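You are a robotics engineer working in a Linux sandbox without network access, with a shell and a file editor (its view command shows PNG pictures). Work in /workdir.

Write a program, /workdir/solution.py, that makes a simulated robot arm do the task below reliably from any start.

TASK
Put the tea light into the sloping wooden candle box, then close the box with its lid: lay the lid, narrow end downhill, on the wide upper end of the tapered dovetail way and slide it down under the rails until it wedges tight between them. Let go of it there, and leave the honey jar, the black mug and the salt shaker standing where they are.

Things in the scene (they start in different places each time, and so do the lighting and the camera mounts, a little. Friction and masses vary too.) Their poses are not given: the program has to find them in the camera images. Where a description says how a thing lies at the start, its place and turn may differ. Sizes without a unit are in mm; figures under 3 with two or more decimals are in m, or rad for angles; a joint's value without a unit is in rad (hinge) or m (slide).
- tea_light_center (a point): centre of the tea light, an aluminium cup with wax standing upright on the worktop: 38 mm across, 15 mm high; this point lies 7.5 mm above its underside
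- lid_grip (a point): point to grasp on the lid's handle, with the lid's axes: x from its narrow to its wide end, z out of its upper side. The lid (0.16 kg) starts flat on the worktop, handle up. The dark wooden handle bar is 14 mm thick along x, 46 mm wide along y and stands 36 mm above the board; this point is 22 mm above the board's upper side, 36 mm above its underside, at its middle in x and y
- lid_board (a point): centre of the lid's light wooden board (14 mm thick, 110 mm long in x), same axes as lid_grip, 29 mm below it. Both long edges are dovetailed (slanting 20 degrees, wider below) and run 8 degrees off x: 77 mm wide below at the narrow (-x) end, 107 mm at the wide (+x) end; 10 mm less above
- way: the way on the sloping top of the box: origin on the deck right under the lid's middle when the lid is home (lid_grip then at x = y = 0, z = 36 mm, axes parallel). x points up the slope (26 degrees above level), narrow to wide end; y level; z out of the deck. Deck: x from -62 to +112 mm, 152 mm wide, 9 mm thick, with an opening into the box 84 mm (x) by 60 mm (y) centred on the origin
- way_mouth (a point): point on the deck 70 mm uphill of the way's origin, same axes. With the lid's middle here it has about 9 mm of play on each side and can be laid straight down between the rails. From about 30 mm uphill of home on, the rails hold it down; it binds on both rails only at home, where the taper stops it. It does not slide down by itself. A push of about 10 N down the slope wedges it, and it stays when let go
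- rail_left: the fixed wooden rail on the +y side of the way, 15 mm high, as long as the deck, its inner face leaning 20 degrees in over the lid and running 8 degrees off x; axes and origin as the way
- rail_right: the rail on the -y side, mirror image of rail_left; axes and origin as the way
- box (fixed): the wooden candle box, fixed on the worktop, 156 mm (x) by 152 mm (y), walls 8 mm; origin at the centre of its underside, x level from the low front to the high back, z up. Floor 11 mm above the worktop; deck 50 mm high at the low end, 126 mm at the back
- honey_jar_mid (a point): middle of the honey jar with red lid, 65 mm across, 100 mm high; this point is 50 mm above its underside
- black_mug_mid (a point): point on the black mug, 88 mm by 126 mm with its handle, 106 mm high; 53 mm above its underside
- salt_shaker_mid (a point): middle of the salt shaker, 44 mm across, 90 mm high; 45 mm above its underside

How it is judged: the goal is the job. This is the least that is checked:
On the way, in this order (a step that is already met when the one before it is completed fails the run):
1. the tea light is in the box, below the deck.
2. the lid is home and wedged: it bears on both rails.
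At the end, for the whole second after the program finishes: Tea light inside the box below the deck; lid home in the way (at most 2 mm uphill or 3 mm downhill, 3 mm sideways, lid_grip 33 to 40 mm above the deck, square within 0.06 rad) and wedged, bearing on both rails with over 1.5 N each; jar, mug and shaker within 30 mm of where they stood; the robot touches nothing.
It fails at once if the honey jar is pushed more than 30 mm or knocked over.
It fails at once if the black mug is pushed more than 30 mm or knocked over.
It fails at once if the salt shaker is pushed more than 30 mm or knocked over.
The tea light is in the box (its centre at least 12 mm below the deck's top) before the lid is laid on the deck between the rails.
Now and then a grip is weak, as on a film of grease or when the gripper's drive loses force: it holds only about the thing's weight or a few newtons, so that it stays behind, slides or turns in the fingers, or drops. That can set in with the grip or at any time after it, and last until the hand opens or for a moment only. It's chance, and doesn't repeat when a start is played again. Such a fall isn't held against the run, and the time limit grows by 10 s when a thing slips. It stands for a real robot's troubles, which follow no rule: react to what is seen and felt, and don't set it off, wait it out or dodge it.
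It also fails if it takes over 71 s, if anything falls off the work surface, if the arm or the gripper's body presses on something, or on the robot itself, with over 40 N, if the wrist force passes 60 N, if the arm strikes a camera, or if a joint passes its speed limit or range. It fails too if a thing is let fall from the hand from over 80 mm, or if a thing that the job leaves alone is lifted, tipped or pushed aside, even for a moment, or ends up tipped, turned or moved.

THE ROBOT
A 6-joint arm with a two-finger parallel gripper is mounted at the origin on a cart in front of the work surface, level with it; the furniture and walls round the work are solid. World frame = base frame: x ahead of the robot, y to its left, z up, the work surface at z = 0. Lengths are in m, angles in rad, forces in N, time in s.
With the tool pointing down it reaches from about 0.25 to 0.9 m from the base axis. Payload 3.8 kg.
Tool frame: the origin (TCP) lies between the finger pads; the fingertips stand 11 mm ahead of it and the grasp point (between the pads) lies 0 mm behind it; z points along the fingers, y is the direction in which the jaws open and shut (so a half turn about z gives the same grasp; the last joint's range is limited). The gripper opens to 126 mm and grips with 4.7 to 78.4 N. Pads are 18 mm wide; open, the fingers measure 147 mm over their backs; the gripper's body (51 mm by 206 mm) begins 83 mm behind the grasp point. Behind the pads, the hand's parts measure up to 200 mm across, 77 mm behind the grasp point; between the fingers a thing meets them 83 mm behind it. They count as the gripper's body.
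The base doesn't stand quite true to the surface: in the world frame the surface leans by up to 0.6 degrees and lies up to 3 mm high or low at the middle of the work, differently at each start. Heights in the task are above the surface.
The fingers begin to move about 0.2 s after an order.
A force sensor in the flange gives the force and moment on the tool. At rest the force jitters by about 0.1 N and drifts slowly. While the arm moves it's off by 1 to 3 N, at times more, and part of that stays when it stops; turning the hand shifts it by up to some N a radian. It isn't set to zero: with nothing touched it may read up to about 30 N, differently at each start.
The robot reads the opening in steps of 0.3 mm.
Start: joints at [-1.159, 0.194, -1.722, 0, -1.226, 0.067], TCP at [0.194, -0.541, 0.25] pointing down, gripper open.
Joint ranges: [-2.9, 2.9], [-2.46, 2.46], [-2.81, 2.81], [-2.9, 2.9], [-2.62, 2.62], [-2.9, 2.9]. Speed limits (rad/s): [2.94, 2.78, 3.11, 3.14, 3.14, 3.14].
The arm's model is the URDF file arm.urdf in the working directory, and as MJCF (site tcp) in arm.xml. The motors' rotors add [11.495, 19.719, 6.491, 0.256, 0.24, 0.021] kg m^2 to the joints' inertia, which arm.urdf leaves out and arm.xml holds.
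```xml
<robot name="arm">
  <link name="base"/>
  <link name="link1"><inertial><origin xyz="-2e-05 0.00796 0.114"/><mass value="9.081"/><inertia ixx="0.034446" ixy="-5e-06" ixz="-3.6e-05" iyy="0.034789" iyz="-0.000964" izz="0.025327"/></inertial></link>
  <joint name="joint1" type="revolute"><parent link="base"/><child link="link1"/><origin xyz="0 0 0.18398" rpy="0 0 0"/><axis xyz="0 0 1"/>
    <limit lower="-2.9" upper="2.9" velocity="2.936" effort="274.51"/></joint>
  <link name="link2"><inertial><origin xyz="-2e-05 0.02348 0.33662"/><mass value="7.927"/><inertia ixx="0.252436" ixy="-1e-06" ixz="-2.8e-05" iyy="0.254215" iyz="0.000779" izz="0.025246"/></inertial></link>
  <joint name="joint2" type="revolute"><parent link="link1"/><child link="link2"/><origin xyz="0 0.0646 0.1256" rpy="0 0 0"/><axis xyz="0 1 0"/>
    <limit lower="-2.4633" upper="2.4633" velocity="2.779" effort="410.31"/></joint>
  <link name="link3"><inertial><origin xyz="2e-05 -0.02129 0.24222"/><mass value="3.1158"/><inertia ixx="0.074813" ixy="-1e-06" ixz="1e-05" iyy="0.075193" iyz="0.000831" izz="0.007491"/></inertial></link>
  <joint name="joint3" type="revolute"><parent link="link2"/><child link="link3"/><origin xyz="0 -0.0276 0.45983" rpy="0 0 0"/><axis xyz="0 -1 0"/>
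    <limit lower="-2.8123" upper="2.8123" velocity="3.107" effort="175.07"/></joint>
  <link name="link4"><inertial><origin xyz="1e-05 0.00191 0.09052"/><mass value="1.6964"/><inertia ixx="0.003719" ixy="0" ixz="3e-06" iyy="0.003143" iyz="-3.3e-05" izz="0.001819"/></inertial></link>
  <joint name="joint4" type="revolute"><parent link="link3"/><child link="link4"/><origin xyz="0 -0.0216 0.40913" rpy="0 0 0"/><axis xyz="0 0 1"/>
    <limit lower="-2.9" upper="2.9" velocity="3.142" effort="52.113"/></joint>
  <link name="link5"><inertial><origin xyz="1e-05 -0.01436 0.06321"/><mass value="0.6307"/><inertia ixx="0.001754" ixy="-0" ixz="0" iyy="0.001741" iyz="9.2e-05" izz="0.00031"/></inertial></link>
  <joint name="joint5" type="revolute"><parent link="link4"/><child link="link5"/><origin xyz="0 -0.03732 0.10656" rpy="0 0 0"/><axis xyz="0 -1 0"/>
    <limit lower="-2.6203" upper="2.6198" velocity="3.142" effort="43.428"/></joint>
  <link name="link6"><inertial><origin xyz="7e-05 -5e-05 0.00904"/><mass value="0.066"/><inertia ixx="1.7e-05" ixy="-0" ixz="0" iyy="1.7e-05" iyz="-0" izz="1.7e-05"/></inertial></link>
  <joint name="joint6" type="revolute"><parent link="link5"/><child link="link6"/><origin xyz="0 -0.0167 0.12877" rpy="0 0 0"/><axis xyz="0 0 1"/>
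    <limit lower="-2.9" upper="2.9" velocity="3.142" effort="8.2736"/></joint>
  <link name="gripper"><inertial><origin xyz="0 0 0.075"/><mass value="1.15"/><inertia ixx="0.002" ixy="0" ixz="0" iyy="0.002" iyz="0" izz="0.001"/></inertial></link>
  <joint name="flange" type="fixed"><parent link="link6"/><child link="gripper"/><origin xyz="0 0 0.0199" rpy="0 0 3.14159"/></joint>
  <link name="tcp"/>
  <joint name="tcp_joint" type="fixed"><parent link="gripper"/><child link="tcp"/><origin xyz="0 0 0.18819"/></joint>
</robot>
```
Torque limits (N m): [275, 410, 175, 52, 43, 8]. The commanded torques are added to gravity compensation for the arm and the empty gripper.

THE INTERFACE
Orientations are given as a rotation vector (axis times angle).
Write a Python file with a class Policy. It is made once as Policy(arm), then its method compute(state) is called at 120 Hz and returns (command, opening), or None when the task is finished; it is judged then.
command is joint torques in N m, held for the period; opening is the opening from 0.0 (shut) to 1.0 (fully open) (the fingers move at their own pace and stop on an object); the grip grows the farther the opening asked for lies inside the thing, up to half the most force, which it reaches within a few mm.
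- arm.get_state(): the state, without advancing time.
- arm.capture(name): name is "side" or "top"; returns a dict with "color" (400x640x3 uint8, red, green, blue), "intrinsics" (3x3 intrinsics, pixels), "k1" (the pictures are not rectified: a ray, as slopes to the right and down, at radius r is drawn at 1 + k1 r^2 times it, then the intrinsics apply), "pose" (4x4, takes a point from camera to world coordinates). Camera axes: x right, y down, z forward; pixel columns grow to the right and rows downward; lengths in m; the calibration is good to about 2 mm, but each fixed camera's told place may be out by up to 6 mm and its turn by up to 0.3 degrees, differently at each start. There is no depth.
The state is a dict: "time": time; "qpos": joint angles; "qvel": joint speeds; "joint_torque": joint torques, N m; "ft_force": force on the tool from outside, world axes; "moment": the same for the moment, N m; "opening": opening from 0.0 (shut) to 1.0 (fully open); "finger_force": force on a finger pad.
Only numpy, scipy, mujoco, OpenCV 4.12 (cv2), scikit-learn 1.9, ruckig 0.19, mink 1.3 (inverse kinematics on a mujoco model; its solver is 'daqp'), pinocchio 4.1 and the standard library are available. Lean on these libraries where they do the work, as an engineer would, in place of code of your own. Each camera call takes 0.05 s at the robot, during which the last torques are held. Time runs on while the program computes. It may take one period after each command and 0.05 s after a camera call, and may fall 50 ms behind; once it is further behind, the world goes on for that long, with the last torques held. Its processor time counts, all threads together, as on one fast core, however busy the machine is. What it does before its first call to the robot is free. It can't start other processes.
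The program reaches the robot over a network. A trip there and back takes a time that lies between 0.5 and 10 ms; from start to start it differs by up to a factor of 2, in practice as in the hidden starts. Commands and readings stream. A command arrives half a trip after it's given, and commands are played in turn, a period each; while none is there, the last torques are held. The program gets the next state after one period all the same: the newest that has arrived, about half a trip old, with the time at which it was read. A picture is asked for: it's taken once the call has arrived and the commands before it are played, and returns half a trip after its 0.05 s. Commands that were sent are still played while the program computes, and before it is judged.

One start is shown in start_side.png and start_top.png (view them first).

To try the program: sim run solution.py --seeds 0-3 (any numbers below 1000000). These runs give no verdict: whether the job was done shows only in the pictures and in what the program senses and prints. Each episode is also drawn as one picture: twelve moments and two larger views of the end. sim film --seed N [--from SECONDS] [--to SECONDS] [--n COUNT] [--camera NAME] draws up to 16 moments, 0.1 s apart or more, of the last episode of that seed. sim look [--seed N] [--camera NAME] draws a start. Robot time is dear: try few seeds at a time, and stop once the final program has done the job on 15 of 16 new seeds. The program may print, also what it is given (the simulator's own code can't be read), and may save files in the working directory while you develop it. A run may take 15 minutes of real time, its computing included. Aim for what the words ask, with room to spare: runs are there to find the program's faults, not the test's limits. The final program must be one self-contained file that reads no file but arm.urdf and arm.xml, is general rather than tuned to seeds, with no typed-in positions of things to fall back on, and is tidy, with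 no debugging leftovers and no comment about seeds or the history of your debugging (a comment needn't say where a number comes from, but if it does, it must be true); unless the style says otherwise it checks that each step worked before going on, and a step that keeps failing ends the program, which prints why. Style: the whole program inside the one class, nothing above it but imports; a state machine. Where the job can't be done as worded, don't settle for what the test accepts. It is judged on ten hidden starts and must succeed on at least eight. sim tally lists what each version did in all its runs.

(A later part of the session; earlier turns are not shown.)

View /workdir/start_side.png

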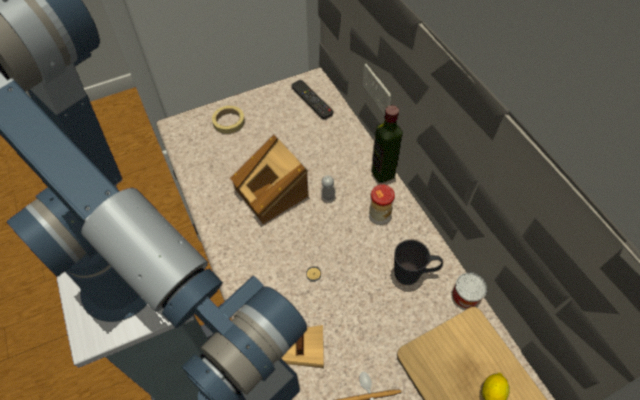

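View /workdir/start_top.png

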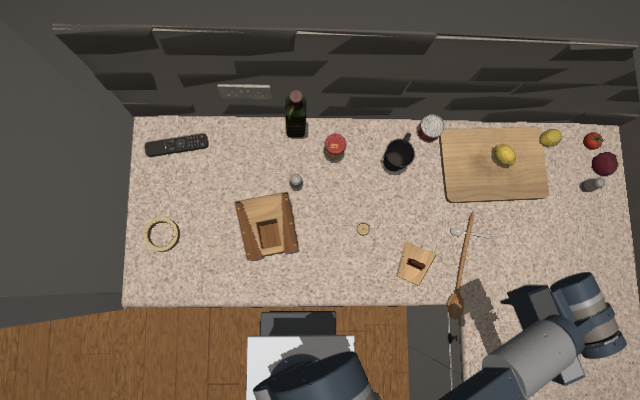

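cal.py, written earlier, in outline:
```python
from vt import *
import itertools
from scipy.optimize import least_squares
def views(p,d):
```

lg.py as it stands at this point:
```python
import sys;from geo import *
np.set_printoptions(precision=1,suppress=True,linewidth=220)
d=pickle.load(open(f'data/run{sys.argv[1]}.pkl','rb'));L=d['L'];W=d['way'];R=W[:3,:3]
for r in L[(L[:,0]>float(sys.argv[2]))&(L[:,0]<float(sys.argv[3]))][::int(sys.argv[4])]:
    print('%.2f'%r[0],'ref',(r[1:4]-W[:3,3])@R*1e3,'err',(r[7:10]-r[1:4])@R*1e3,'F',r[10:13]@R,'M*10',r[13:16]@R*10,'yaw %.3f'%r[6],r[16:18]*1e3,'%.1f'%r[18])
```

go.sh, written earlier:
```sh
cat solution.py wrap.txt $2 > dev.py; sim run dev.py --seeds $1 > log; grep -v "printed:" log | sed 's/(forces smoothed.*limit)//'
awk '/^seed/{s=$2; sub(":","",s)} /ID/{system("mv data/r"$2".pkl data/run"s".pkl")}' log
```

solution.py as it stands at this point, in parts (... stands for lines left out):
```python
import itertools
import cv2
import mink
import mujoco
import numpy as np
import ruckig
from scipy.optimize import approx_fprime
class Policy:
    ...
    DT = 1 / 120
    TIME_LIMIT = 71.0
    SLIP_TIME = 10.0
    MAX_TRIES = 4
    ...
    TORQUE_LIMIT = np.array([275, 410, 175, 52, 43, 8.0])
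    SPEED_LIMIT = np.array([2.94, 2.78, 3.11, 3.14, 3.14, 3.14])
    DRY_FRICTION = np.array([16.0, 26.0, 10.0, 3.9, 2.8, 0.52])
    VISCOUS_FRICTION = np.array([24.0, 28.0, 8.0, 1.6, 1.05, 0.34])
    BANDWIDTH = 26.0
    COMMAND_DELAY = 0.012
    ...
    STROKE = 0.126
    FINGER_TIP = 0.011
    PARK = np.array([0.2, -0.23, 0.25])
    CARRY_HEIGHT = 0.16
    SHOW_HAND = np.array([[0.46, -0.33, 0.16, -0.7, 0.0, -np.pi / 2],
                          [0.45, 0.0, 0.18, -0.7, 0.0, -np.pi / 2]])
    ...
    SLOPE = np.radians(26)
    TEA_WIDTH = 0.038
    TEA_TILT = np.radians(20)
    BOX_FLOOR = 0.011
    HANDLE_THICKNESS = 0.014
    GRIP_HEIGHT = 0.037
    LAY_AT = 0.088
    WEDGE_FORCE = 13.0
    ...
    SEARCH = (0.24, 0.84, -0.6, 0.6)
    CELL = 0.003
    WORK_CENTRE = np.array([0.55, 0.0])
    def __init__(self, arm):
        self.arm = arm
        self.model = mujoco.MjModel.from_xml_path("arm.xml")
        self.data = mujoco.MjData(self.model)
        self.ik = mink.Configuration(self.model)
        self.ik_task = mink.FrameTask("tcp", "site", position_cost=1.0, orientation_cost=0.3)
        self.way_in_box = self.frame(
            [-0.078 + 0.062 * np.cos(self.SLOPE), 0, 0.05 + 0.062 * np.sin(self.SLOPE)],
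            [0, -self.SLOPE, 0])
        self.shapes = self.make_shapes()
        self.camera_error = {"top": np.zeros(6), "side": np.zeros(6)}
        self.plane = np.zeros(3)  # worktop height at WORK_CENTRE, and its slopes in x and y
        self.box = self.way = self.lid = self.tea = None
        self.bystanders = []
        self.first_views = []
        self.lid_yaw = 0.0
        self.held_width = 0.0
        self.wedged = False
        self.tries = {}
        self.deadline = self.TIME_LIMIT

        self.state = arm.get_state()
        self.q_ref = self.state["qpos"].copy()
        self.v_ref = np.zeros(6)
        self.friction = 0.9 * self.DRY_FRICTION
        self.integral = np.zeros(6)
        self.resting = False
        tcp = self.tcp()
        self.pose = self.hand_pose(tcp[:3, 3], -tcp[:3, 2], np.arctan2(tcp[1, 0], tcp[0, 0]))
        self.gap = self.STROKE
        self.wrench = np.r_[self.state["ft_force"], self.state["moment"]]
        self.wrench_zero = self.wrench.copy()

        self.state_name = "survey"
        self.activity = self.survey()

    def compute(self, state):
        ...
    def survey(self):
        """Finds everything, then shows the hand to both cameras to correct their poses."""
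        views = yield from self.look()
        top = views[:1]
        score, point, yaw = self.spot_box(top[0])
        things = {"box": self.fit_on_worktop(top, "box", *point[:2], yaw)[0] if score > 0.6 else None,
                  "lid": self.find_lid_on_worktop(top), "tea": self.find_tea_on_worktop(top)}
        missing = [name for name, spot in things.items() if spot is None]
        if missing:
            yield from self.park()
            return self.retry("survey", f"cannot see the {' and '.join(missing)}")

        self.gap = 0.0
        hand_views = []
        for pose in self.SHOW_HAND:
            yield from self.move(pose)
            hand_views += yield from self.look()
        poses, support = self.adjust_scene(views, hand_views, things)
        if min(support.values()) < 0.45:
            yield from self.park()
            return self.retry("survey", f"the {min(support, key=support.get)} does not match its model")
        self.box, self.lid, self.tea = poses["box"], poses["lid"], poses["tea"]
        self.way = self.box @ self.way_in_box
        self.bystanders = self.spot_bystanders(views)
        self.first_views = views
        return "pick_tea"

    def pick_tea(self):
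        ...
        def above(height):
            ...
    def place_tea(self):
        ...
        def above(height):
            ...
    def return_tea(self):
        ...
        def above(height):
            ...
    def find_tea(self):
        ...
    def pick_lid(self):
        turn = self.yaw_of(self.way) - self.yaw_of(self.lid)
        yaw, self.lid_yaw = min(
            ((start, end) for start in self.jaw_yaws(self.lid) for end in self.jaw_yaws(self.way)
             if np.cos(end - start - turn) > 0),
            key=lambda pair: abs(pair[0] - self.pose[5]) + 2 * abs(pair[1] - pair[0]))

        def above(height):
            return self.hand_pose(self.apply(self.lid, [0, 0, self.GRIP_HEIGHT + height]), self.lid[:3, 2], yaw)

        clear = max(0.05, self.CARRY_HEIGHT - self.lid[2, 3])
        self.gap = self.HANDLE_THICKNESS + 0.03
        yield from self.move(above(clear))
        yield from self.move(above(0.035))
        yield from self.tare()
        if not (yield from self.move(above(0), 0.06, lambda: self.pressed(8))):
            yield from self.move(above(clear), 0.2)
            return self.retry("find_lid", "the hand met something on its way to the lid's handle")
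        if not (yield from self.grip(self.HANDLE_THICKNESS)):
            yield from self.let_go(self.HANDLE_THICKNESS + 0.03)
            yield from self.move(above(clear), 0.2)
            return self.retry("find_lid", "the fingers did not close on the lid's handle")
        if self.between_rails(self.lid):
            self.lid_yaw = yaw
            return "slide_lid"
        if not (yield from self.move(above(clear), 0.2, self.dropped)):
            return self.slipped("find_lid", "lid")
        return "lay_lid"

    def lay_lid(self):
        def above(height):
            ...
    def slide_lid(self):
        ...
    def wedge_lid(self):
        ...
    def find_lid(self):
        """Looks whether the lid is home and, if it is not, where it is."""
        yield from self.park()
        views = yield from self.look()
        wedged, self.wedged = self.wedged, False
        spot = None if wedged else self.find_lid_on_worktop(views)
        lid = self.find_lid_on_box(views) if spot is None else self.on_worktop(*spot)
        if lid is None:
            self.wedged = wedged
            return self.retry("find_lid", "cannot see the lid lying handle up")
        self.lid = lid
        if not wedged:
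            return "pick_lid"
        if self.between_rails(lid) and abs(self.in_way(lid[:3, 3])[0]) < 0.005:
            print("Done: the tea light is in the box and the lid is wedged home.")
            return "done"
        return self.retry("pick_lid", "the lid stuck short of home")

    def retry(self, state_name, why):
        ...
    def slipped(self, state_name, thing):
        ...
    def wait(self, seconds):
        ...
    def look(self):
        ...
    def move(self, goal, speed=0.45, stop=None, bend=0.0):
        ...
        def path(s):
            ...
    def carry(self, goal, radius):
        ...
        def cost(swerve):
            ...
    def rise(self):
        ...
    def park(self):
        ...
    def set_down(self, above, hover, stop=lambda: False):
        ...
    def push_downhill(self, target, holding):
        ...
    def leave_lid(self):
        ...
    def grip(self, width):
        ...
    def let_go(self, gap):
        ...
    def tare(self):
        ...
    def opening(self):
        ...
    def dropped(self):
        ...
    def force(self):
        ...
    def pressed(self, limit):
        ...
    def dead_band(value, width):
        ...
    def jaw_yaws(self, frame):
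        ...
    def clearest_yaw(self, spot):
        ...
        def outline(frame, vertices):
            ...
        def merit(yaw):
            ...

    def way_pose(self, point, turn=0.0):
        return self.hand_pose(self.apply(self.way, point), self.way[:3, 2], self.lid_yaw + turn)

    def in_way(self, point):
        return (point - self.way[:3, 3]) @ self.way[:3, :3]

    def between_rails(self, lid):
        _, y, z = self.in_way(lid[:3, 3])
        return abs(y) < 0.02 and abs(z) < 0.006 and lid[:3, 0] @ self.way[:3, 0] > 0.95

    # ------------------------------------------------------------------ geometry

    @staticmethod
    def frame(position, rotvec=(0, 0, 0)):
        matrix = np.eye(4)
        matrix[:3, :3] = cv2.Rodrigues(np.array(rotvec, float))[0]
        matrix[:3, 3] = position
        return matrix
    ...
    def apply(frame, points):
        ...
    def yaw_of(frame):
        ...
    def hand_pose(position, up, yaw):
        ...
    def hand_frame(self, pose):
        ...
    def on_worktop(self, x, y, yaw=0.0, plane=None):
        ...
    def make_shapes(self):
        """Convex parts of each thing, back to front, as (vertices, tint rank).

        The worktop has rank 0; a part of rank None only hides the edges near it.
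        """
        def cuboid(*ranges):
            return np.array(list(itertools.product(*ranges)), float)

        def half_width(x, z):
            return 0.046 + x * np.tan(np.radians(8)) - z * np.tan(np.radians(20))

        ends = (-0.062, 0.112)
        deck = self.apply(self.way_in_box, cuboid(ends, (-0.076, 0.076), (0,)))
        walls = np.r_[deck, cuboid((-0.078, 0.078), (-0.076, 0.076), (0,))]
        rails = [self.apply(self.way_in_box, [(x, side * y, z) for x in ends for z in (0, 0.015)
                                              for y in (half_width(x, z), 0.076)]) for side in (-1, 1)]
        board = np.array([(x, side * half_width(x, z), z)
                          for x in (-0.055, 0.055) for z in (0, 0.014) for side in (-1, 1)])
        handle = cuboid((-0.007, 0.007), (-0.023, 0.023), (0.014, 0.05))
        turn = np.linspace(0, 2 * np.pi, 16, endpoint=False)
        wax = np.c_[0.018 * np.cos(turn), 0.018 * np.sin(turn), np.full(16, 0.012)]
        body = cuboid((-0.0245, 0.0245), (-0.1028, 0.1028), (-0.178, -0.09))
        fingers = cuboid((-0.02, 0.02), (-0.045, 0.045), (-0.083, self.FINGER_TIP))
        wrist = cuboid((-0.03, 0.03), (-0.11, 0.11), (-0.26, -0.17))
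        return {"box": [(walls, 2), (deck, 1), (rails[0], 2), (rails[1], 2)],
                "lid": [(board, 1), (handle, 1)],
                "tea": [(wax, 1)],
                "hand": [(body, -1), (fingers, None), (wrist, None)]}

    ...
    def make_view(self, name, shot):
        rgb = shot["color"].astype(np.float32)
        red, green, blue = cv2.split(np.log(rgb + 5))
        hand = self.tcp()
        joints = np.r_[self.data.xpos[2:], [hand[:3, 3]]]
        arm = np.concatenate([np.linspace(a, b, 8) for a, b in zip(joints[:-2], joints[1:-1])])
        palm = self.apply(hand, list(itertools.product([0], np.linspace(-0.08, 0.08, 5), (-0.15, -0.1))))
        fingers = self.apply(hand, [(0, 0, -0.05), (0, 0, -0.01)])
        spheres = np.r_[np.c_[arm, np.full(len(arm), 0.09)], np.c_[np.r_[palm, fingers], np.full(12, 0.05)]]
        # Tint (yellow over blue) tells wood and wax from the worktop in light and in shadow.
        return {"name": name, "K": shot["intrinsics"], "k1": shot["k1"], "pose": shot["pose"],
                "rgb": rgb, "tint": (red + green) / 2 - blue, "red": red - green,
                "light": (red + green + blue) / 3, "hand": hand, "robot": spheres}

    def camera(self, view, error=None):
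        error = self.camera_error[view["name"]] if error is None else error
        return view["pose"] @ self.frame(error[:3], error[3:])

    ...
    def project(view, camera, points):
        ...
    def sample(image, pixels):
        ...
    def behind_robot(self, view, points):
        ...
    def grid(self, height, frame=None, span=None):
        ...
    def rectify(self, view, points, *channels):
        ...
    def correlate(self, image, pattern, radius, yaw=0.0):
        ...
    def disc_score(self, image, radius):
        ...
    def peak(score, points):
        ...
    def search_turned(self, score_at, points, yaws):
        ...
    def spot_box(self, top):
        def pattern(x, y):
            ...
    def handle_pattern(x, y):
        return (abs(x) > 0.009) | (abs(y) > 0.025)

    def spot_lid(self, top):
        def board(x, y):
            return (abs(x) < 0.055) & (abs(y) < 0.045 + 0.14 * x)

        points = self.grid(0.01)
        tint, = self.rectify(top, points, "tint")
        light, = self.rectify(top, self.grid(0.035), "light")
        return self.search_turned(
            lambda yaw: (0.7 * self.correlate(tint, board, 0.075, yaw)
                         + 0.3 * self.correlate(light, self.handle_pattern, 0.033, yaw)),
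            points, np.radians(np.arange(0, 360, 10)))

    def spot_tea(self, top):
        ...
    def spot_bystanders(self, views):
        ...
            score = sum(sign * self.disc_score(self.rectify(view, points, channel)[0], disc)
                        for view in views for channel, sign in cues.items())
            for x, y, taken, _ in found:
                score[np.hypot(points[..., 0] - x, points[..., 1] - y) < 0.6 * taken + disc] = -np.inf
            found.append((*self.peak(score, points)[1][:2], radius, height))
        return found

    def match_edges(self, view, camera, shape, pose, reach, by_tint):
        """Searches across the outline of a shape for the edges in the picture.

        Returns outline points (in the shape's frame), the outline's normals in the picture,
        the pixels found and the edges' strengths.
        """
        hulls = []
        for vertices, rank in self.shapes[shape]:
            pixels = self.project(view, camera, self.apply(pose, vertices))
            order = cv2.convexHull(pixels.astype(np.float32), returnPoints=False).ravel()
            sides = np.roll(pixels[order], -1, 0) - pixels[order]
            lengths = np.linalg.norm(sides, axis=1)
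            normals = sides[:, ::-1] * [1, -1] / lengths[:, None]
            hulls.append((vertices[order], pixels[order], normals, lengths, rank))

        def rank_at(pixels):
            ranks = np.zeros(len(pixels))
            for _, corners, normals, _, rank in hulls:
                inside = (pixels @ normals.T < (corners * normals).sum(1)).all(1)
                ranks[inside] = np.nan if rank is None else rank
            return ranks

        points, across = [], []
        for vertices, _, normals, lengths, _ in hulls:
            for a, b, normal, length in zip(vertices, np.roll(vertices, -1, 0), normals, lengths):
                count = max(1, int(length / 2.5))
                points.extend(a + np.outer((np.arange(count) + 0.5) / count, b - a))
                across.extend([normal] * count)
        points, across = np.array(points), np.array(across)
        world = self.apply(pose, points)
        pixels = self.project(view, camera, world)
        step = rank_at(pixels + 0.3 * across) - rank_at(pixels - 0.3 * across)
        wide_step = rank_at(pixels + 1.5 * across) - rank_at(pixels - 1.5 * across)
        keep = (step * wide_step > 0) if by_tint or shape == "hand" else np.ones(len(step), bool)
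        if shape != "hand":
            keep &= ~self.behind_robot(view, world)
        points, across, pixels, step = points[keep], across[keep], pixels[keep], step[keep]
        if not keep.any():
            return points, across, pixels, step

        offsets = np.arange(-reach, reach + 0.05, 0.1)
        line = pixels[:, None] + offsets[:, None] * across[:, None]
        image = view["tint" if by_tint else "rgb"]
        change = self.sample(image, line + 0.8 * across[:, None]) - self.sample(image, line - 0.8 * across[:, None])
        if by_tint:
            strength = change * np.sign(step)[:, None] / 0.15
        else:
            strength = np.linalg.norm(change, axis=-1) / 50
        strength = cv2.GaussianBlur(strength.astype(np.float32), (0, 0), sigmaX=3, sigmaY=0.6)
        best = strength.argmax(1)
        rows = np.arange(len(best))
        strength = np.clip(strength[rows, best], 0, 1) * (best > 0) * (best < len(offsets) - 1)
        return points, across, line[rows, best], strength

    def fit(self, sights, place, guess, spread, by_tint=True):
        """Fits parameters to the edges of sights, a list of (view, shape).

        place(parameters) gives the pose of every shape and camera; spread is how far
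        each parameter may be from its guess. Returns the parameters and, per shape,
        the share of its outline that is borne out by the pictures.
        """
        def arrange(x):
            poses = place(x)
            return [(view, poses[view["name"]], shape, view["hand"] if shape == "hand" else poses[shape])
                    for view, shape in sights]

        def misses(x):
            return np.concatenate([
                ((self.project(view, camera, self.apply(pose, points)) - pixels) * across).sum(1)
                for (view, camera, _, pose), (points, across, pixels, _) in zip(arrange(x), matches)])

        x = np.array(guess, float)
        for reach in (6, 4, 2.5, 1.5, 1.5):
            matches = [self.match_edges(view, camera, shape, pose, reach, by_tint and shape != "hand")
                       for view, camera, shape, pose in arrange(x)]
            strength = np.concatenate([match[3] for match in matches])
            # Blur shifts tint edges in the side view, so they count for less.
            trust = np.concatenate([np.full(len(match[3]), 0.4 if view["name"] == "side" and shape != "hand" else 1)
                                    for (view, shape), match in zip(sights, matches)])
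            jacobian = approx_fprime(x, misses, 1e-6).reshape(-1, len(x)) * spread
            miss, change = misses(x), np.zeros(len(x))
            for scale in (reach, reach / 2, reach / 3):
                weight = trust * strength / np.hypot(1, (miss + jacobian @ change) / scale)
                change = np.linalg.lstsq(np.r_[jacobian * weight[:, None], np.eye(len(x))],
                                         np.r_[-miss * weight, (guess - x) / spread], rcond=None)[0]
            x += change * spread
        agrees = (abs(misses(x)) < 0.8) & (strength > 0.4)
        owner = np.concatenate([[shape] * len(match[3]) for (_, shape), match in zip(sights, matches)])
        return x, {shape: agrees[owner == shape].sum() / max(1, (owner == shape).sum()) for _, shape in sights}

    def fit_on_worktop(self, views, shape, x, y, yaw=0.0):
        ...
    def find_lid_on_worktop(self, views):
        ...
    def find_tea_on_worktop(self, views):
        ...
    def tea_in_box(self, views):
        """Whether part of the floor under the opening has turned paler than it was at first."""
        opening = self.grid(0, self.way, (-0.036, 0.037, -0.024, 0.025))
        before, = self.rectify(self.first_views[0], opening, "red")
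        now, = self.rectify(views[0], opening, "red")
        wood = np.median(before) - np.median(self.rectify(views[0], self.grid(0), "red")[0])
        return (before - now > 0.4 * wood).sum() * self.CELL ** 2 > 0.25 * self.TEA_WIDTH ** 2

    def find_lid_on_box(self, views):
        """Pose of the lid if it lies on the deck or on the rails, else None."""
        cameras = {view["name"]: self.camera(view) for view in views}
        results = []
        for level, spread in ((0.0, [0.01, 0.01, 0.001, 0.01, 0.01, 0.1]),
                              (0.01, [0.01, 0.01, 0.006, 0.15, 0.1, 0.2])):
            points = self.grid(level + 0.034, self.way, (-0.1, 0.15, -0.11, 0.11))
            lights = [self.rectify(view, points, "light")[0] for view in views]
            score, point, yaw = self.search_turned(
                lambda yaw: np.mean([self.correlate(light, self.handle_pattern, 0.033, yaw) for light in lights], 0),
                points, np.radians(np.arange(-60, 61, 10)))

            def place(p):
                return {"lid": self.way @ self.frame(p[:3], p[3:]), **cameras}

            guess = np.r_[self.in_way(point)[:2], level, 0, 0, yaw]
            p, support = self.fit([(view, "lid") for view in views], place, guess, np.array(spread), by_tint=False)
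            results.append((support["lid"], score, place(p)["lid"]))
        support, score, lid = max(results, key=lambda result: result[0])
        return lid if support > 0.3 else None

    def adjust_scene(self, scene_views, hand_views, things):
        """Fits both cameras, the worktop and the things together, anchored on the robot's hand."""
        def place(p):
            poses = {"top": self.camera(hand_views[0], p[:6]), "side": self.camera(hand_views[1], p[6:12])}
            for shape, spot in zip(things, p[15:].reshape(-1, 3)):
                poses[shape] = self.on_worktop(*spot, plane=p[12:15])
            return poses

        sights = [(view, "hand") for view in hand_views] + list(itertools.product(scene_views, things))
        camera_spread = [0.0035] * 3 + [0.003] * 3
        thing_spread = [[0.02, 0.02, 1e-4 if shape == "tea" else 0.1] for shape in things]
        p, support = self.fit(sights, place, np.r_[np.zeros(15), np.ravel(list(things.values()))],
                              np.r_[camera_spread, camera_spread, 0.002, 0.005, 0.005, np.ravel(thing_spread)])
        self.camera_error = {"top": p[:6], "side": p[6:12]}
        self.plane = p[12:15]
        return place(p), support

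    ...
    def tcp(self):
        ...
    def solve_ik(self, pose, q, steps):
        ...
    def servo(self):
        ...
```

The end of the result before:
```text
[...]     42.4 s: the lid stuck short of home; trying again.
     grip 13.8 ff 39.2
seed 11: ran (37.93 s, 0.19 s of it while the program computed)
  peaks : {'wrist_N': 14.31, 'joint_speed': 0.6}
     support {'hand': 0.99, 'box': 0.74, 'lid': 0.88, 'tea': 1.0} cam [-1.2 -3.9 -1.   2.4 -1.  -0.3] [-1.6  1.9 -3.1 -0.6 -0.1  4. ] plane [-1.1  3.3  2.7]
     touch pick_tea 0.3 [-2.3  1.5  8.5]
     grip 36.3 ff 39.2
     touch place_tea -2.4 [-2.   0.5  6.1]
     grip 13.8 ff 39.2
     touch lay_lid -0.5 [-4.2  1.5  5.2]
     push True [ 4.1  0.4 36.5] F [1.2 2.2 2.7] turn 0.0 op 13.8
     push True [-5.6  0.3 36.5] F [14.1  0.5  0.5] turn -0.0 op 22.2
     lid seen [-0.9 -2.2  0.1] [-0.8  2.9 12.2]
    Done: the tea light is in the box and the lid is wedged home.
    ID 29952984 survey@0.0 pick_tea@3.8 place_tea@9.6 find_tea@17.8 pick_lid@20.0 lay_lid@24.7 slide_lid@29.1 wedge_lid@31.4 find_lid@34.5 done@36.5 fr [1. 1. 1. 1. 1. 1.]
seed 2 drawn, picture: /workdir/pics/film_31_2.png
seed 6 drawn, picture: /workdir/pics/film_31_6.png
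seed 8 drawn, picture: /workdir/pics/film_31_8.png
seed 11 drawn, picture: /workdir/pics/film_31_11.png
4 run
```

```bash
cd /workdir; python - <<'E'
s=open('wrap.txt').read()
s=s.replace("""            pickle.dump(dict""","""            s.dump()
        return r
    def look(s):
        v=yield from super().look()
        if s.way is not None: s.dump()
        return v
    def dump(s):
            k='%08d'%(abs(s.V[0][2]['pose'][0,3])*1e8)
            pickle.dump(dict""")
s=s[:s.rindex("        return r")]
s=s.replace("print(' support'","print('KEY %08d'%(abs(s.V[0][2]['pose'][0,3])*1e8),'support'").replace("print('ID',k,","print(")
open('wrap.txt','w').write(s)
E
sed -i 's#/ID/#/KEY/#' go.sh
cat > lidx.txt <<'E'
B2=Policy
class Policy(B2):
    def pick_tea(s):
        yield from s.wait(.01)
        return 'pick_lid'
    def lay_lid(s):
        r=yield from super().lay_lid()
        yield from s.leave_lid();yield from s.park();yield from s.look()
        ab=lambda z:s.way_pose([s.LAY_AT,0,s.GRIP_HEIGHT+z])
        s.gap=.06;yield from s.move(ab(.05));yield from s.move(ab(0),.05,lambda:s.pressed(15));yield from s.grip(.014);yield from s.tare()
        return r
    def find_lid(s):
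        yield from s.park();yield from s.look();return 'done'
E
bash go.sh 2,6,8,14 lidx.txt; for i in 2 6 8 14; do mv data/run$i.pkl data/lid$i.pkl; done; cp data/run11.pkl data/lid11.pkl
cat > show.py <<'E'
from cal import *
def ld(f):
    d=pickle.load(open(f'data/{f}.pkl','rb'));p=mk(d['V'][0][3]);V=views(p,d)
    for a in('camera_error','plane','way','box','lid','tea','bystanders'): setattr(p,a,d[a])
    p.first_views=V[:2]
    return p,V,d
if __name__=='__main__':
  rows=[]
  for f in sys.argv[1:]:
    p,V,d=ld(f);r=[]
    for v in V[6:]:
        u=p.project(v,p.camera(v),d['way'][:3,3]).astype(int)-[38,48]
        r.append(cv2.resize(v['rgb'][u[1]:u[1]+76,u[0]:u[0]+76,::-1].astype(np.uint8),None,fx=5,fy=5,interpolation=cv2.INTER_CUBIC))
    rows.append(np.hstack((r+[r[0]*0]*4)[:4]))
  cv2.imwrite('m.png',np.vstack(rows))
E
python show.py lid2 lid6 lid8 lid14 lid11
```

View /workdir/m.png

```text
seed 2: ran (23.74 s, 0.12 s of it while the program computed)
  peaks : {'wrist_N': 11.56, 'joint_speed': 0.6}
    KEY 31114181 support {'hand': 0.99, 'box': 0.69, 'lid': 0.88, 'tea': 1.0} cam [ 0.7  2.6  0.8 -1.8  0.4 -0.8] [-0.5  3.3 -7.6 -1.9 -0.7  2.7] plane [-0.2  0.5  1.9]
     grip 13.8 ff 39.2
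     touch lay_lid 2.8 [-8.  -0.3  8.3]
     grip 4.1 ff 0.0
     push False [87.8  0.  36.9] F [ 0.1 -0.   0. ] turn 0.0 op 4.1
    20.4 s: the lid slipped from the fingers; trying again.
    survey@0.0 pick_tea@3.7 pick_lid@4.0 lay_lid@8.7 slide_lid@19.4 find_lid@20.4 done@22.3 fr [1. 1. 1. 1. 1. 1.]
seed 6: ran (23.02 s, 0.13 s of it while the program computed)
  peaks : {'wrist_N': 5.79, 'joint_speed': 0.6}
    KEY 32175290 support {'hand': 0.99, 'box': 0.71, 'lid': 0.73, 'tea': 1.0} cam [-0.7  0.2  1.3 -0.2 -0.9  1.5] [-0.7  2.7 -5.7 -1.2 -1.7 -0.5] plane [-0.2 -0.1  0.5]
     grip 13.8 ff 39.2
     touch lay_lid -0.4 [-2.2 -3.   6.3]
     grip 4.1 ff 0.0
     push False [87.8  0.1 36.9] F [ 0.1 -0.1  0.1] turn 0.0 op 4.1
    19.7 s: the lid slipped from the fingers; trying again.
    survey@0.0 pick_tea@3.8 pick_lid@4.0 lay_lid@8.2 slide_lid@18.7 find_lid@19.7 done@21.6 fr [1. 1. 1. 1. 1. 1.]
seed 8: ran (23.1 s, 0.23 s of it while the program computed)
  peaks : {'wrist_N': 15.33, 'joint_speed': 0.6}
    KEY 30767740 support {'hand': 0.98, 'box': 0.72, 'lid': 0.85, 'tea': 1.0} cam [-1.1  1.1  2.1  0.5 -0.5 -0.8] [-1.5 -2.6 -1.7  3.8 -1.9  0.2] plane [-0.5 -2.7  2. ]
     grip 13.8 ff 39.2
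     touch lay_lid -0.9 [-8.  -3.  11.2]
     grip 4.1 ff 0.0
     push False [87.8  0.1 36.9] F [-0.1  0.  -0. ] turn 0.0 op 4.1
    19.9 s: the lid slipped from the fingers; trying again.
    survey@0.0 pick_tea@3.9 pick_lid@4.1 lay_lid@8.3 slide_lid@18.9 find_lid@19.9 done@21.7 fr [1. 1. 1. 1. 1. 1.]
seed 14: ran (23.22 s, 0.28 s of it while the program computed)
  peaks : {'wrist_N': 7.01, 'joint_speed': 0.6}
    KEY 29735310 support {'hand': 0.92, 'box': 0.73, 'lid': 0.81, 'tea': 0.88} cam [ 3.2 -2.1  0.4  0.6  2.6  0.6] [-1.  -1.4 -2.1  1.3  1.1  3. ] plane [-1.7  1.8  1.8]
     grip 13.8 ff 39.2
     touch lay_lid -1.5 [-4.   0.3  6.1]
     grip 4.1 ff 0.0
     push False [87.9  0.2 36.9] F [-0.2 -0.  -0.2] turn 0.0 op 4.1
    19.8 s: the lid slipped from the fingers; trying again.
    survey@0.0 pick_tea@3.9 pick_lid@4.1 lay_lid@8.3 slide_lid@18.8 find_lid@19.8 done@21.8 fr [1. 1. 1. 1. 1. 1.]
seed 2 drawn, picture: /workdir/pics/film_35_2.png
seed 6 drawn, picture: /workdir/pics/film_35_6.png
seed 8 drawn, picture: /workdir/pics/film_35_8.png
seed 14 drawn, picture: /workdir/pics/film_35_14.png
4 run
```

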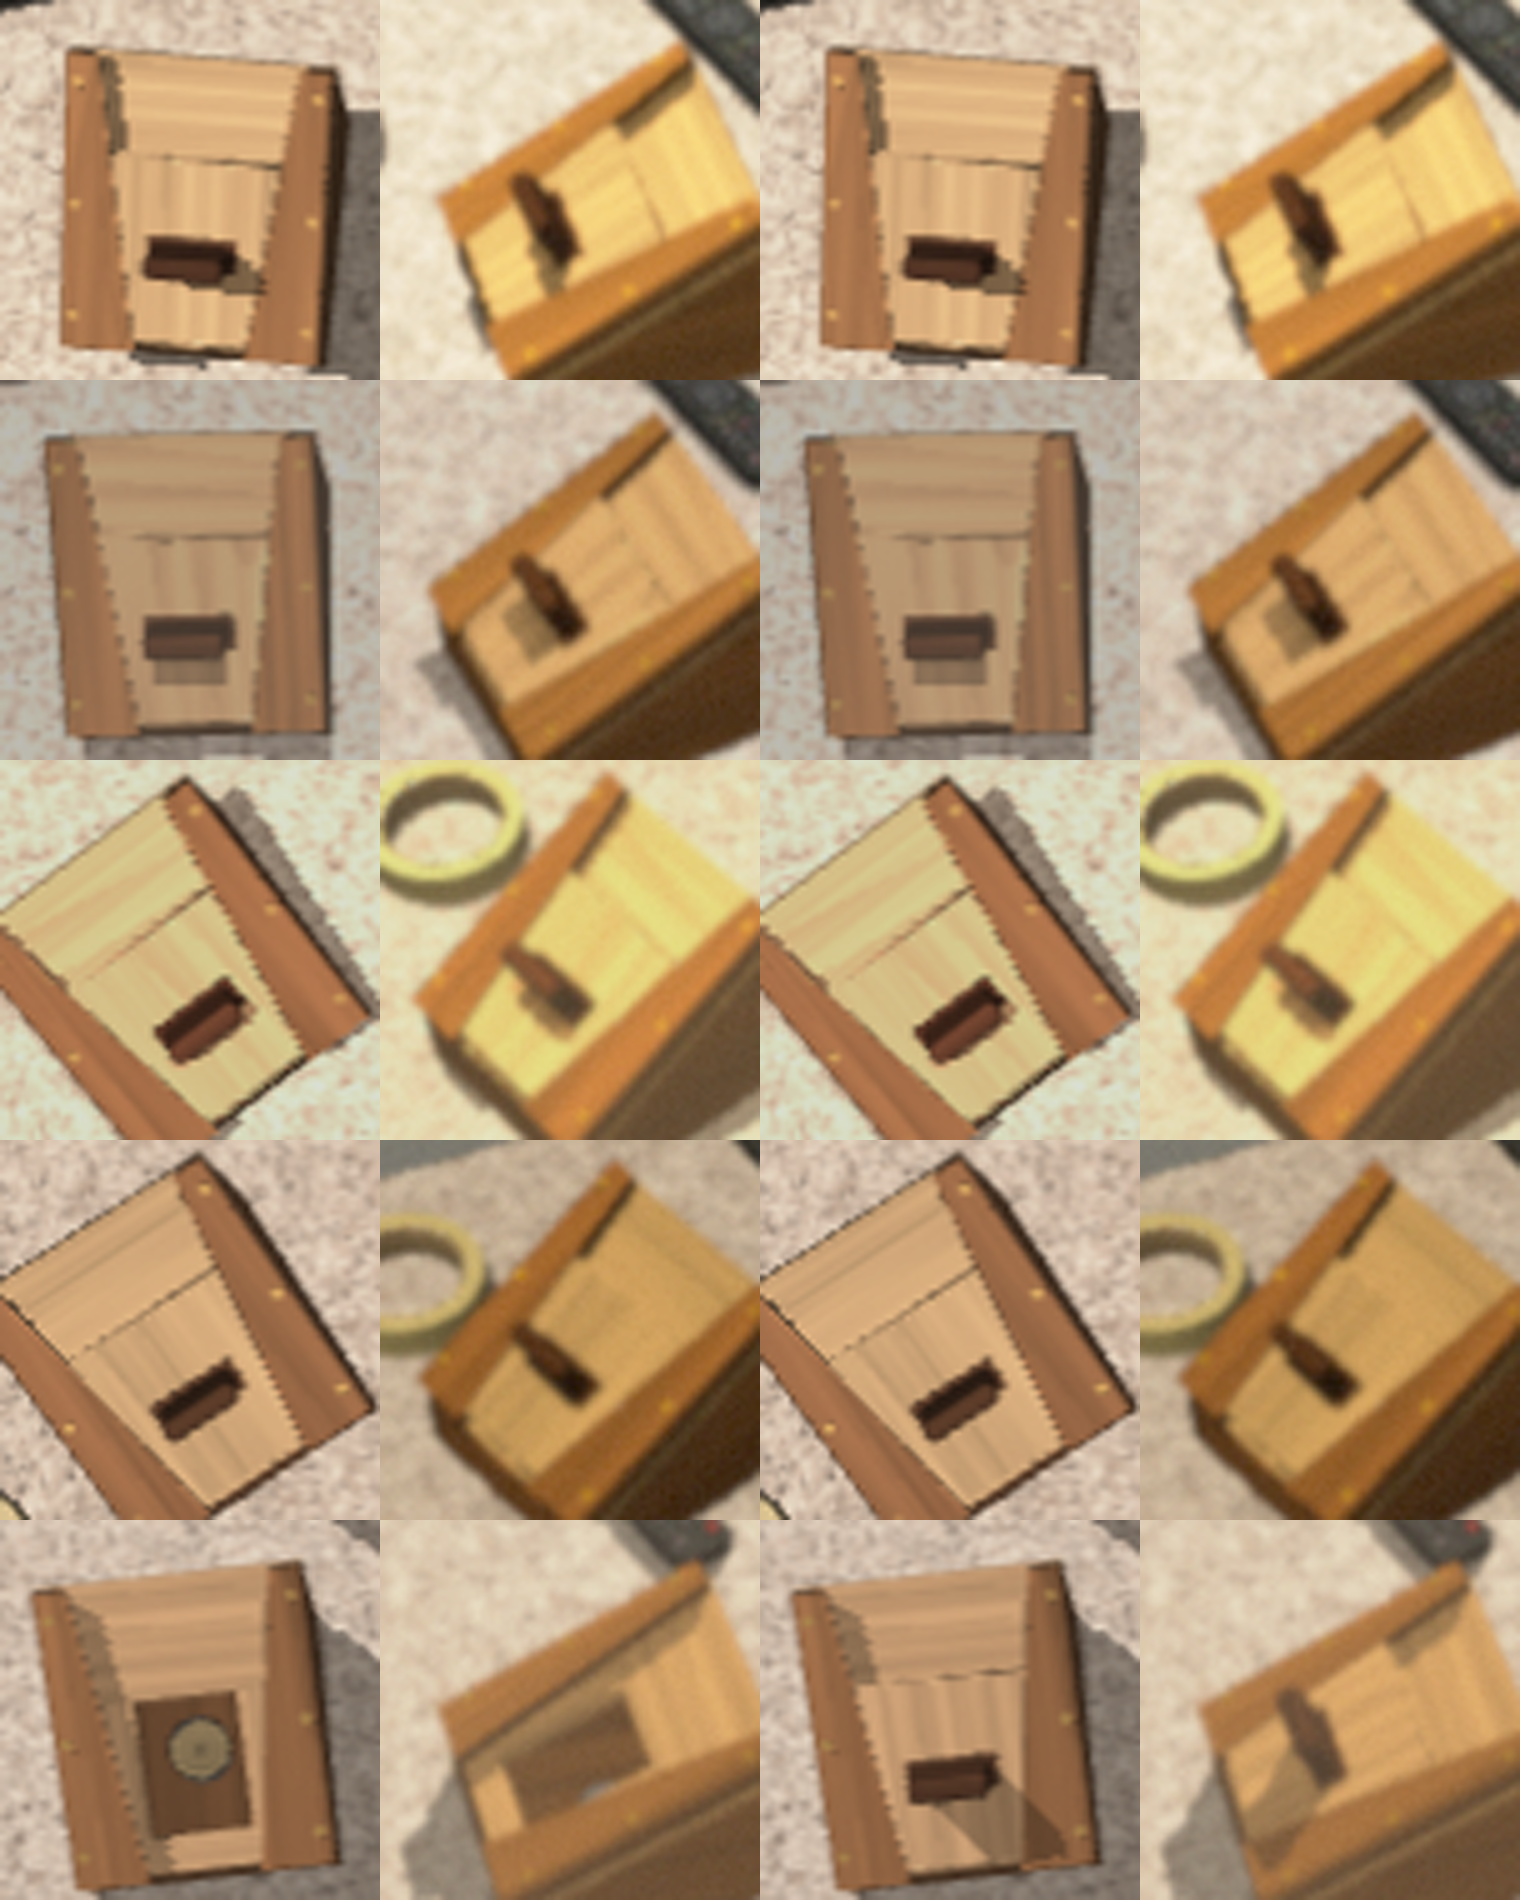

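```bash
cd /workdir; python - <<'E'
s=open('solution.py').read()
a=s.index("    def find_lid_on_box");b=s.index("    def adjust_scene")
s=s[:a]+'''    def find_lid_on_box(self, views):
        """Pose of the lid if it lies on the deck or on the rails, where only its handle stands out."""
        points = self.grid(0.036, self.way, (-0.1, 0.15, -0.11, 0.11))
        dark, = self.rectify(views[0], points, "dark")
        before, = self.rectify(self.first_views[0], points, "dark")
        changed = cv2.blur(abs(dark - before), (15, 15)) > 0.2 * before.std()
        score, point, yaw = self.search_turned(
            lambda yaw: changed * self.correlate(dark, self.handle_pattern, 0.033, yaw),
            points, np.radians(np.arange(-80, 81, 10)))
        cameras = {view["name"]: self.camera(view) for view in views}

        def place(p):
            return {"handle": self.way @ self.frame(p[:3], [0, 0, p[3]]), **cameras}

        p, support = self.fit([(view, "handle") for view in views], place,
                              np.r_[self.in_way(point)[:2], 0.004, yaw], np.array([0.01, 0.01, 0.008, 0.2]))
        return place(p)["handle"] if score > 0.5 and support["handle"] > 0.3 else None

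'''+s[b:]
s=s.replace("return (abs(x) > 0.009) | (abs(y) > 0.025)","return (abs(x) < 0.009) & (abs(y) < 0.025)")
s=s.replace('light, = self.rectify(top, self.grid(0.035), "light")','dark, = self.rectify(top, self.grid(0.035), "dark")').replace("0.3 * self.correlate(light,","0.3 * self.correlate(dark,")
s=s.replace('''        return {"name": name''','''        light = (red + green + blue) / 3
        return {"name": name''').replace('''"light": (red + green + blue) / 3, "hand"''','''"light": light, "dark": red - green - light / 2, "hand"''')
s=s.replace('''        # Tint (yellow over blue) tells wood and wax from the worktop in light and in shadow.
        light = (red + green + blue) / 3
''','''        light = (red + green + blue) / 3
        # Tint (yellow over blue) tells wood and wax from the worktop in light and in shadow;
        # dark is highest on the reddish-brown handle.
''')
s=s.replace('''"lid": [(board, 1), (handle, 1)],''','''"lid": [(board, 1), (handle, 1)],
                "handle": [(handle, 1)],''')
s=s.replace("pose, reach, by_tint):","pose, reach):").replace("keep = (step * wide_step > 0) if by_tint or shape == \"hand\" else np.ones(len(step), bool)","keep = step * wide_step > 0")
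s=s.replace('image = view["tint" if by_tint else "rgb"]','image = view[{"hand": "rgb", "handle": "dark"}.get(shape, "tint")]')
s=s.replace('''        if by_tint:
            strength = change * np.sign(step)[:, None] / 0.15
        else:
            strength = np.linalg.norm(change, axis=-1) / 50
''','''        if shape == "hand":
            strength = np.linalg.norm(change, axis=-1) / 50
        else:
            strength = change * np.sign(step)[:, None] / 0.15
''')
s=s.replace("spread, by_tint=True)","spread)").replace(', reach, by_tint and shape != "hand")',', reach)')
s=s.replace('''            # Blur shifts tint edges in the side view, so they count for less.
            trust = np.concatenate([np.full(len(match[3]), 0.4 if view["name"] == "side" and shape != "hand" else 1)
''','''            # Blur shifts the things' edges in the side view, so they count for less.
            trust = np.concatenate([np.full(len(match[3]), 0.4 if view["name"] == "side" and shape != "hand" else 1)
''')
s=s.replace('''        if self.between_rails(self.lid):
            self.lid_yaw = yaw
            return "slide_lid"
''','''        if self.lid_on_box:
            yield from self.tare()
            if not (yield from self.move(above(0.016), 0.012, lambda: self.pressed(7))):
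                # The rails hold it down, so it already lies in the way.
                yield from self.move(self.way_pose(self.in_way(above(0)[:3])), 0.015, lambda: self.pressed(20))
                return "slide_lid"
''')
s=s.replace("        self.lid = lid\n","        self.lid, self.lid_on_box = lid, spot is None\n")
s=s.replace("        self.wedged = False\n","        self.wedged = False\n        self.lid_on_box = False\n",1)
s=s.replace("if self.between_rails(lid) and abs(self.in_way(lid[:3, 3])[0]) < 0.005:","if (abs(self.in_way(lid[:3, 3])) < [0.005, 0.006, 0.008]).all():")
a=s.index("\n    def between_rails");b=s.index("\n    # ------------------------------------------------------------------ geometry")
s=s[:a]+s[b:]
open('solution.py','w').write(s)
E
sed -i 's/,1.5,by_tint and sh!=.hand.)/,1.5)/' vt.py
python - <<'E'
from show import *
for f in('lid2','lid6','lid8','lid14','lid11'):
    p,V,d=ld(f);of=p.fit;os=p.search_turned
    def fit(*a): r=of(*a);print('   ',r[0]*1e3,r[1]);return r
    def st(*a): r=os(*a);print('   score',r[0]);return r
    p.fit=fit;p.search_turned=st
    print(f,p.find_lid_on_box(V[-2:]) is not None,'empty:',p.find_lid_on_box(V[:2]) is not None, p.find_lid_on_worktop(V[-2:]))
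print(p.find_lid_on_box(V[6:8]))
E
python lg.py 11 31.3 33.7 6
```

```text
   score 0.8800316
    [ 1.09 -1.82  4.05  5.7 ] {'handle': np.float64(0.9375)}
   score 0.0
    [  -99.66  -109.48     3.99 -1401.74] {'handle': np.float64(0.0)}
   score 0.5788688
    [ 779.    -95.02 4324.19] {'lid': np.float64(0.16326530612244897)}
    [ 786.05  -97.84 7431.78] {'lid': np.float64(0.1326530612244898)}
lid2 True empty: False None
   score 0.8507457
    [ 1.8  -1.95  5.02 29.78] {'handle': np.float64(1.0)}
   score 0.0
    [  -95.69  -121.43     2.6  -1346.35] {'handle': np.float64(0.14285714285714285)}
   score 0.5460165
    [ 662.44 -585.12 5583.93] {'lid': np.float64(0.0)}
    [ 663.58 -584.62 8726.78] {'lid': np.float64(0.0)}
lid6 True empty: False None
   score 0.8607348
    [ 1.42 -0.88  4.16 16.3 ] {'handle': np.float64(0.9428571428571428)}
   score -0.0
    [  -97.96  -116.79     3.43 -1360.48] {'handle': np.float64(0.15151515151515152)}
   score 0.57335836
    [ 711.7   -87.36 5638.55] {'lid': np.float64(0.09)}
    [ 715.53  -82.14 8778.55] {'lid': np.float64(0.0784313725490196)}
lid8 True empty: False None
   score 0.9141329
    [ 1.01 -0.87  2.36 -5.09] {'handle': np.float64(0.90625)}
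   score -0.0
    [ -100.38  -110.01     4.11 -1407.48] {'handle': np.float64(0.029411764705882353)}
   score 0.5740799
    [ 715.65 -119.57  904.24] {'lid': np.float64(0.0970873786407767)}
    [ 721.07 -123.87 4051.44] {'lid': np.float64(0.17307692307692307)}
lid14 True empty: False None
   score 0.8807255
    [ 1.29 -1.28  2.65 24.76] {'handle': np.float64(0.9117647058823529)}
   score -0.0
    [  -99.34  -114.25     3.8  -1393.49] {'handle': np.float64(0.027777777777777776)}
   score 0.5857797
    [ 763.57 -179.26 1991.46] {'lid': np.float64(0.05825242718446602)}
    [ 750.39 -186.47 5036.49] {'lid': np.float64(0.09615384615384616)}
lid11 True empty: False None
   score 0.6179777
    [ 37.98  -0.13   4.56 -15.94] {'handle': np.float64(0.37142857142857144)}
[[ 0.89  0.14 -0.44  0.61]
 [-0.13  0.99  0.05  0.12]
 [ 0.44  0.01  0.9   0.1 ]
 [ 0.    0.    0.    1.  ]]
31.31 ref [ 5.1  0.1 36.5] err [ 0.3  0.1 -0. ] F [0.7 1.3 2.6] M*10 [ 2.5 -4.6  0.1] yaw 1.439 [ 4.  13.8] 39.2
31.36 ref [ 4.5  0.2 36.5] err [ 0.3  0.1 -0. ] F [1.  1.7 3.1] M*10 [ 2.9 -4.9  0.1] yaw 1.439 [ 4.  13.8] 39.2
31.41 ref [ 3.9  0.3 36.5] err [ 0.3  0.1 -0. ] F [1.  2.2 2.8] M*10 [ 3.1 -4.9  0.1] yaw 1.439 [ 4.  13.8] 39.2
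31.46 ref [ 3.9  0.3 36.5] err [ 0.1  0.1 -0. ] F [-0.9  3.7  3.9] M*10 [ 6.1 -1.1 -0.1] yaw 1.439 [22.  13.8] 39.2
31.51 ref [ 3.9  0.3 36.5] err [ 0.1  0.1 -0. ] F [-1.   3.6  3.8] M*10 [ 6.2 -0.9 -0.1] yaw 1.439 [22.  13.8] 39.2
31.56 ref [ 3.9  0.3 36.5] err [ 0.1  0.1 -0. ] F [-1.1  3.7  3.9] M*10 [ 6.2 -1.  -0.1] yaw 1.439 [22.  13.8] 39.2
31.61 ref [ 3.9  0.3 36.5] err [ 0.1  0.1 -0. ] F [-0.9  3.4  4. ] M*10 [ 6.2 -1.  -0.1] yaw 1.439 [22.  13.8] 39.2
31.66 ref [ 3.9  0.3 36.5] err [ 0.   0.  -0.1] F [-0.4  0.6  1.5] M*10 [ 0.7 -1.4  0. ] yaw 1.439 [22.  17.3] 0.0
31.71 ref [ 3.9  0.3 36.5] err [ 0.   0.  -0.1] F [-0.1  0.3  1.6] M*10 [ 0.5 -1.1  0. ] yaw 1.439 [22.  20.5] 0.2
31.76 ref [ 3.9  0.3 36.5] err [ 0.   0.  -0.1] F [0.1 0.5 1.4] M*10 [ 0.5 -1.3 -0. ] yaw 1.439 [22.  21.4] 0.1
31.81 ref [ 3.9  0.3 36.5] err [ 0.   0.  -0.1] F [0.1 0.4 1.3] M*10 [ 0.4 -1.3  0. ] yaw 1.439 [22.  21.9] 0.1
31.86 ref [ 3.9  0.3 36.5] err [ 0.   0.  -0.1] F [0.1 0.4 1.4] M*10 [ 0.4 -1.3 -0. ] yaw 1.439 [22.  21.9] 0.1
31.91 ref [ 3.9  0.3 36.5] err [ 0.   0.  -0.1] F [0.1 0.4 1.4] M*10 [ 0.4 -1.4 -0. ] yaw 1.439 [22.  21.9] 0.1
31.96 ref [ 3.9  0.3 36.5] err [ 0.   0.  -0.1] F [0.1 0.3 1.5] M*10 [ 0.4 -1.4 -0. ] yaw 1.439 [22.  21.9] 0.1
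32.01 ref [ 3.9  0.3 36.5] err [ 0.   0.  -0.1] F [0.2 0.3 1.4] M*10 [ 0.4 -1.3  0. ] yaw 1.439 [22.  21.9] 0.1
32.06 ref [ 3.9  0.3 36.5] err [ 0.   0.  -0.1] F [0.1 0.4 1.4] M*10 [ 0.4 -1.4 -0. ] yaw 1.439 [22.  21.9] 0.1
32.11 ref [ 3.5  0.3 36.5] err [ 0.1 -0.1 -0.1] F [ 0.6 -0.1  0.2] M*10 [ 0.  -0.4 -0. ] yaw 1.439 [22.  21.9] 0.1
32.16 ref [ 3.   0.3 36.5] err [-0.2 -0.3 -0.1] F [ 0.2 -0.5 -0.1] M*10 [ 0.  -0.1  0. ] yaw 1.439 [22.  21.9] 0.1
32.21 ref [ 2.4  0.3 36.5] err [-0.5 -0.3 -0.1] F [-0.1 -0.6 -0.2] M*10 [-0.5 -0.4  0.1] yaw 1.439 [22.  21.9] 0.0
32.26 ref [ 1.8  0.3 36.5] err [-0.5 -0.5 -0.1] F [ 0.2 -0.3 -0.1] M*10 [-0.5 -0.3  0.1] yaw 1.439 [22.  21.9] 0.0
32.31 ref [ 1.2  0.3 36.5] err [-0.  -0.2 -0. ] F [ 0.2 -0.5  0. ] M*10 [-0.5 -0.4  0.1] yaw 1.439 [22.  21.9] 0.0
32.36 ref [ 0.6  0.3 36.5] err [ 0.2 -0.  -0. ] F [ 0.4 -0.7 -0.1] M*10 [-0.3 -0.5  0.1] yaw 1.439 [22.  21.9] 0.0
32.41 ref [-0.   0.3 36.5] err [ 0.1 -0.1 -0. ] F [ 0.2 -1.1  0.1] M*10 [-0.5 -0.4  0.1] yaw 1.439 [22.  21.9] 0.0
32.46 ref [-0.6  0.3 36.5] err [ 0.2 -0.1 -0. ] F [-0.  -0.7 -0.3] M*10 [-0.5 -0.5  0.1] yaw 1.439 [22.  21.9] 0.0
32.51 ref [-1.2  0.3 36.5] err [ 0.1 -0.1 -0. ] F [ 0.  -0.5 -0.2] M*10 [-0.4 -0.5  0.1] yaw 1.439 [22.  21.9] 0.0
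32.56 ref [-1.8  0.3 36.5] err [ 0.1 -0.1 -0. ] F [-0.2 -0.3 -0.2] M*10 [-0.4 -0.5  0.2] yaw 1.439 [22.  21.9] 0.0
32.61 ref [-2.4  0.3 36.5] err [ 0.1 -0.1 -0. ] F [ 0.1 -0.3  0.3] M*10 [-0.4 -0.4  0.1] yaw 1.439 [22.  21.9] 0.0
32.66 ref [-3.   0.3 36.5] err [ 0.1 -0.1 -0. ] F [ 0.8 -0.5  0.4] M*10 [-0.4 -0.4  0. ] yaw 1.439 [22.  21.9] 0.0
32.71 ref [-3.6  0.3 36.5] err [ 0.1 -0.1 -0. ] F [ 0.8 -0.2  0.2] M*10 [-0.4 -0.4 -0. ] yaw 1.439 [22.  21.9] 0.0
32.76 ref [-4.2  0.3 36.5] err [ 0.1 -0.1 -0. ] F [ 0.6 -0.3  0.2] M*10 [-0.4 -0.4 -0. ] yaw 1.439 [22.  21.9] 0.0
32.81 ref [-4.8  0.3 36.5] err [ 0.1 -0.1 -0. ] F [ 0.6 -0.1  0.2] M*10 [-0.4 -0.4  0. ] yaw 1.439 [22.  21.9] 0.0
32.86 ref [-5.4  0.3 36.5] err [ 0.1 -0.  -0. ] F [ 0.4  0.1 -0. ] M*10 [-0.4 -0.4 -0. ] yaw 1.439 [22.  21.9] 0.0
32.91 ref [-6.   0.2 36.5] err [0.6 0.1 0. ] F [ 5.9 -2.2 -4.2] M*10 [ -5.3 -11.7  -0.3] yaw 1.439 [22.  21.9] 3.3
32.96 ref [-6.5  0.1 36.4] err [1.  0.2 0.1] F [10.6 -2.8 -1.9] M*10 [ -7.  -21.3  -0.4] yaw 1.439 [22.  21.9] 6.1
33.01 ref [-6.5 -0.1 36.3] err [1.  0.4 0.2] F [14.7 -2.5 -4.9] M*10 [ -6.3 -29.1  -0.3] yaw 1.439 [22.  22.2] 7.1
33.06 ref [-6.5 -0.2 36.2] err [1.  0.5 0.3] F [12.4 -0.3 -2.7] M*10 [ -1.4 -24.8  -0. ] yaw 1.439 [22.  22.2] 5.2
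33.11 ref [-6.6 -0.3 36.1] err [1.  0.6 0.3] F [10.8 -0.2 -0. ] M*10 [ -1.1 -21.9  -0. ] yaw 1.439 [22.  22.2] 5.2
33.16 ref [-6.6 -0.3 36.1] err [1.1 0.6 0.4] F [14.   0.5  0.1] M*10 [ -0.3 -28.6   0. ] yaw 1.439 [22.  22.2] 7.1
33.21 ref [-6.6 -0.3 36.1] err [1.  0.6 0.3] F [14.3  0.6  0.3] M*10 [  0.1 -29.4   0. ] yaw 1.439 [22.  22.2] 7.0
33.26 ref [-6.5 -0.3 36.1] err [0.9 0.6 0.3] F [14.2  0.5  0.3] M*10 [  0.2 -29.2   0.1] yaw 1.439 [22.  22.2] 6.9
33.31 ref [-6.4 -0.3 36.1] err [0.9 0.6 0.3] F [14.1  0.6  0.4] M*10 [  0.2 -29.1   0. ] yaw 1.439 [22.  22.2] 6.9
33.36 ref [-6.3 -0.3 36.1] err [0.8 0.6 0.3] F [14.1  0.6  0.4] M*10 [  0.2 -29.1   0.1] yaw 1.439 [22.  22.2] 6.9
33.41 ref [-5.2 -0.3 36.1] err [-0.2  0.2  0.1] F [2.7 1.4 0.9] M*10 [ 1.4 -5.8  0.1] yaw 1.439 [22.  22.2] 0.0
33.46 ref [-3.3 -0.3 36.1] err [-0.9 -0.3 -0.1] F [-0.1  0.5 -0.1] M*10 [-0.4 -0.5  0. ] yaw 1.439 [22.  21.9] 0.0
33.51 ref [-1.3 -0.3 36.1] err [-1.  -0.5 -0.1] F [-0.   0.3 -0.6] M*10 [-0.6 -0.4  0.1] yaw 1.439 [22.  21.9] 0.0
33.56 ref [-0.3 -0.3 36.1] err [-0.3 -0.3 -0.1] F [ 0.5  0.3 -0.4] M*10 [-0.6 -1.1  0.1] yaw 1.439 [22.  21.9] 0.0
33.61 ref [-0.3 -0.3 36.1] err [-0.2 -0.3 -0. ] F [ 0.3 -0.2 -0.4] M*10 [-0.5 -0.7  0.1] yaw 1.439 [34.  21.9] 0.0
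33.66 ref [-0.3 -0.3 36.1] err [-0.2 -0.2  0. ] F [ 0.4 -0.2 -0.4] M*10 [-0.4 -0.6  0. ] yaw 1.439 [34.  21.9] 0.0
```

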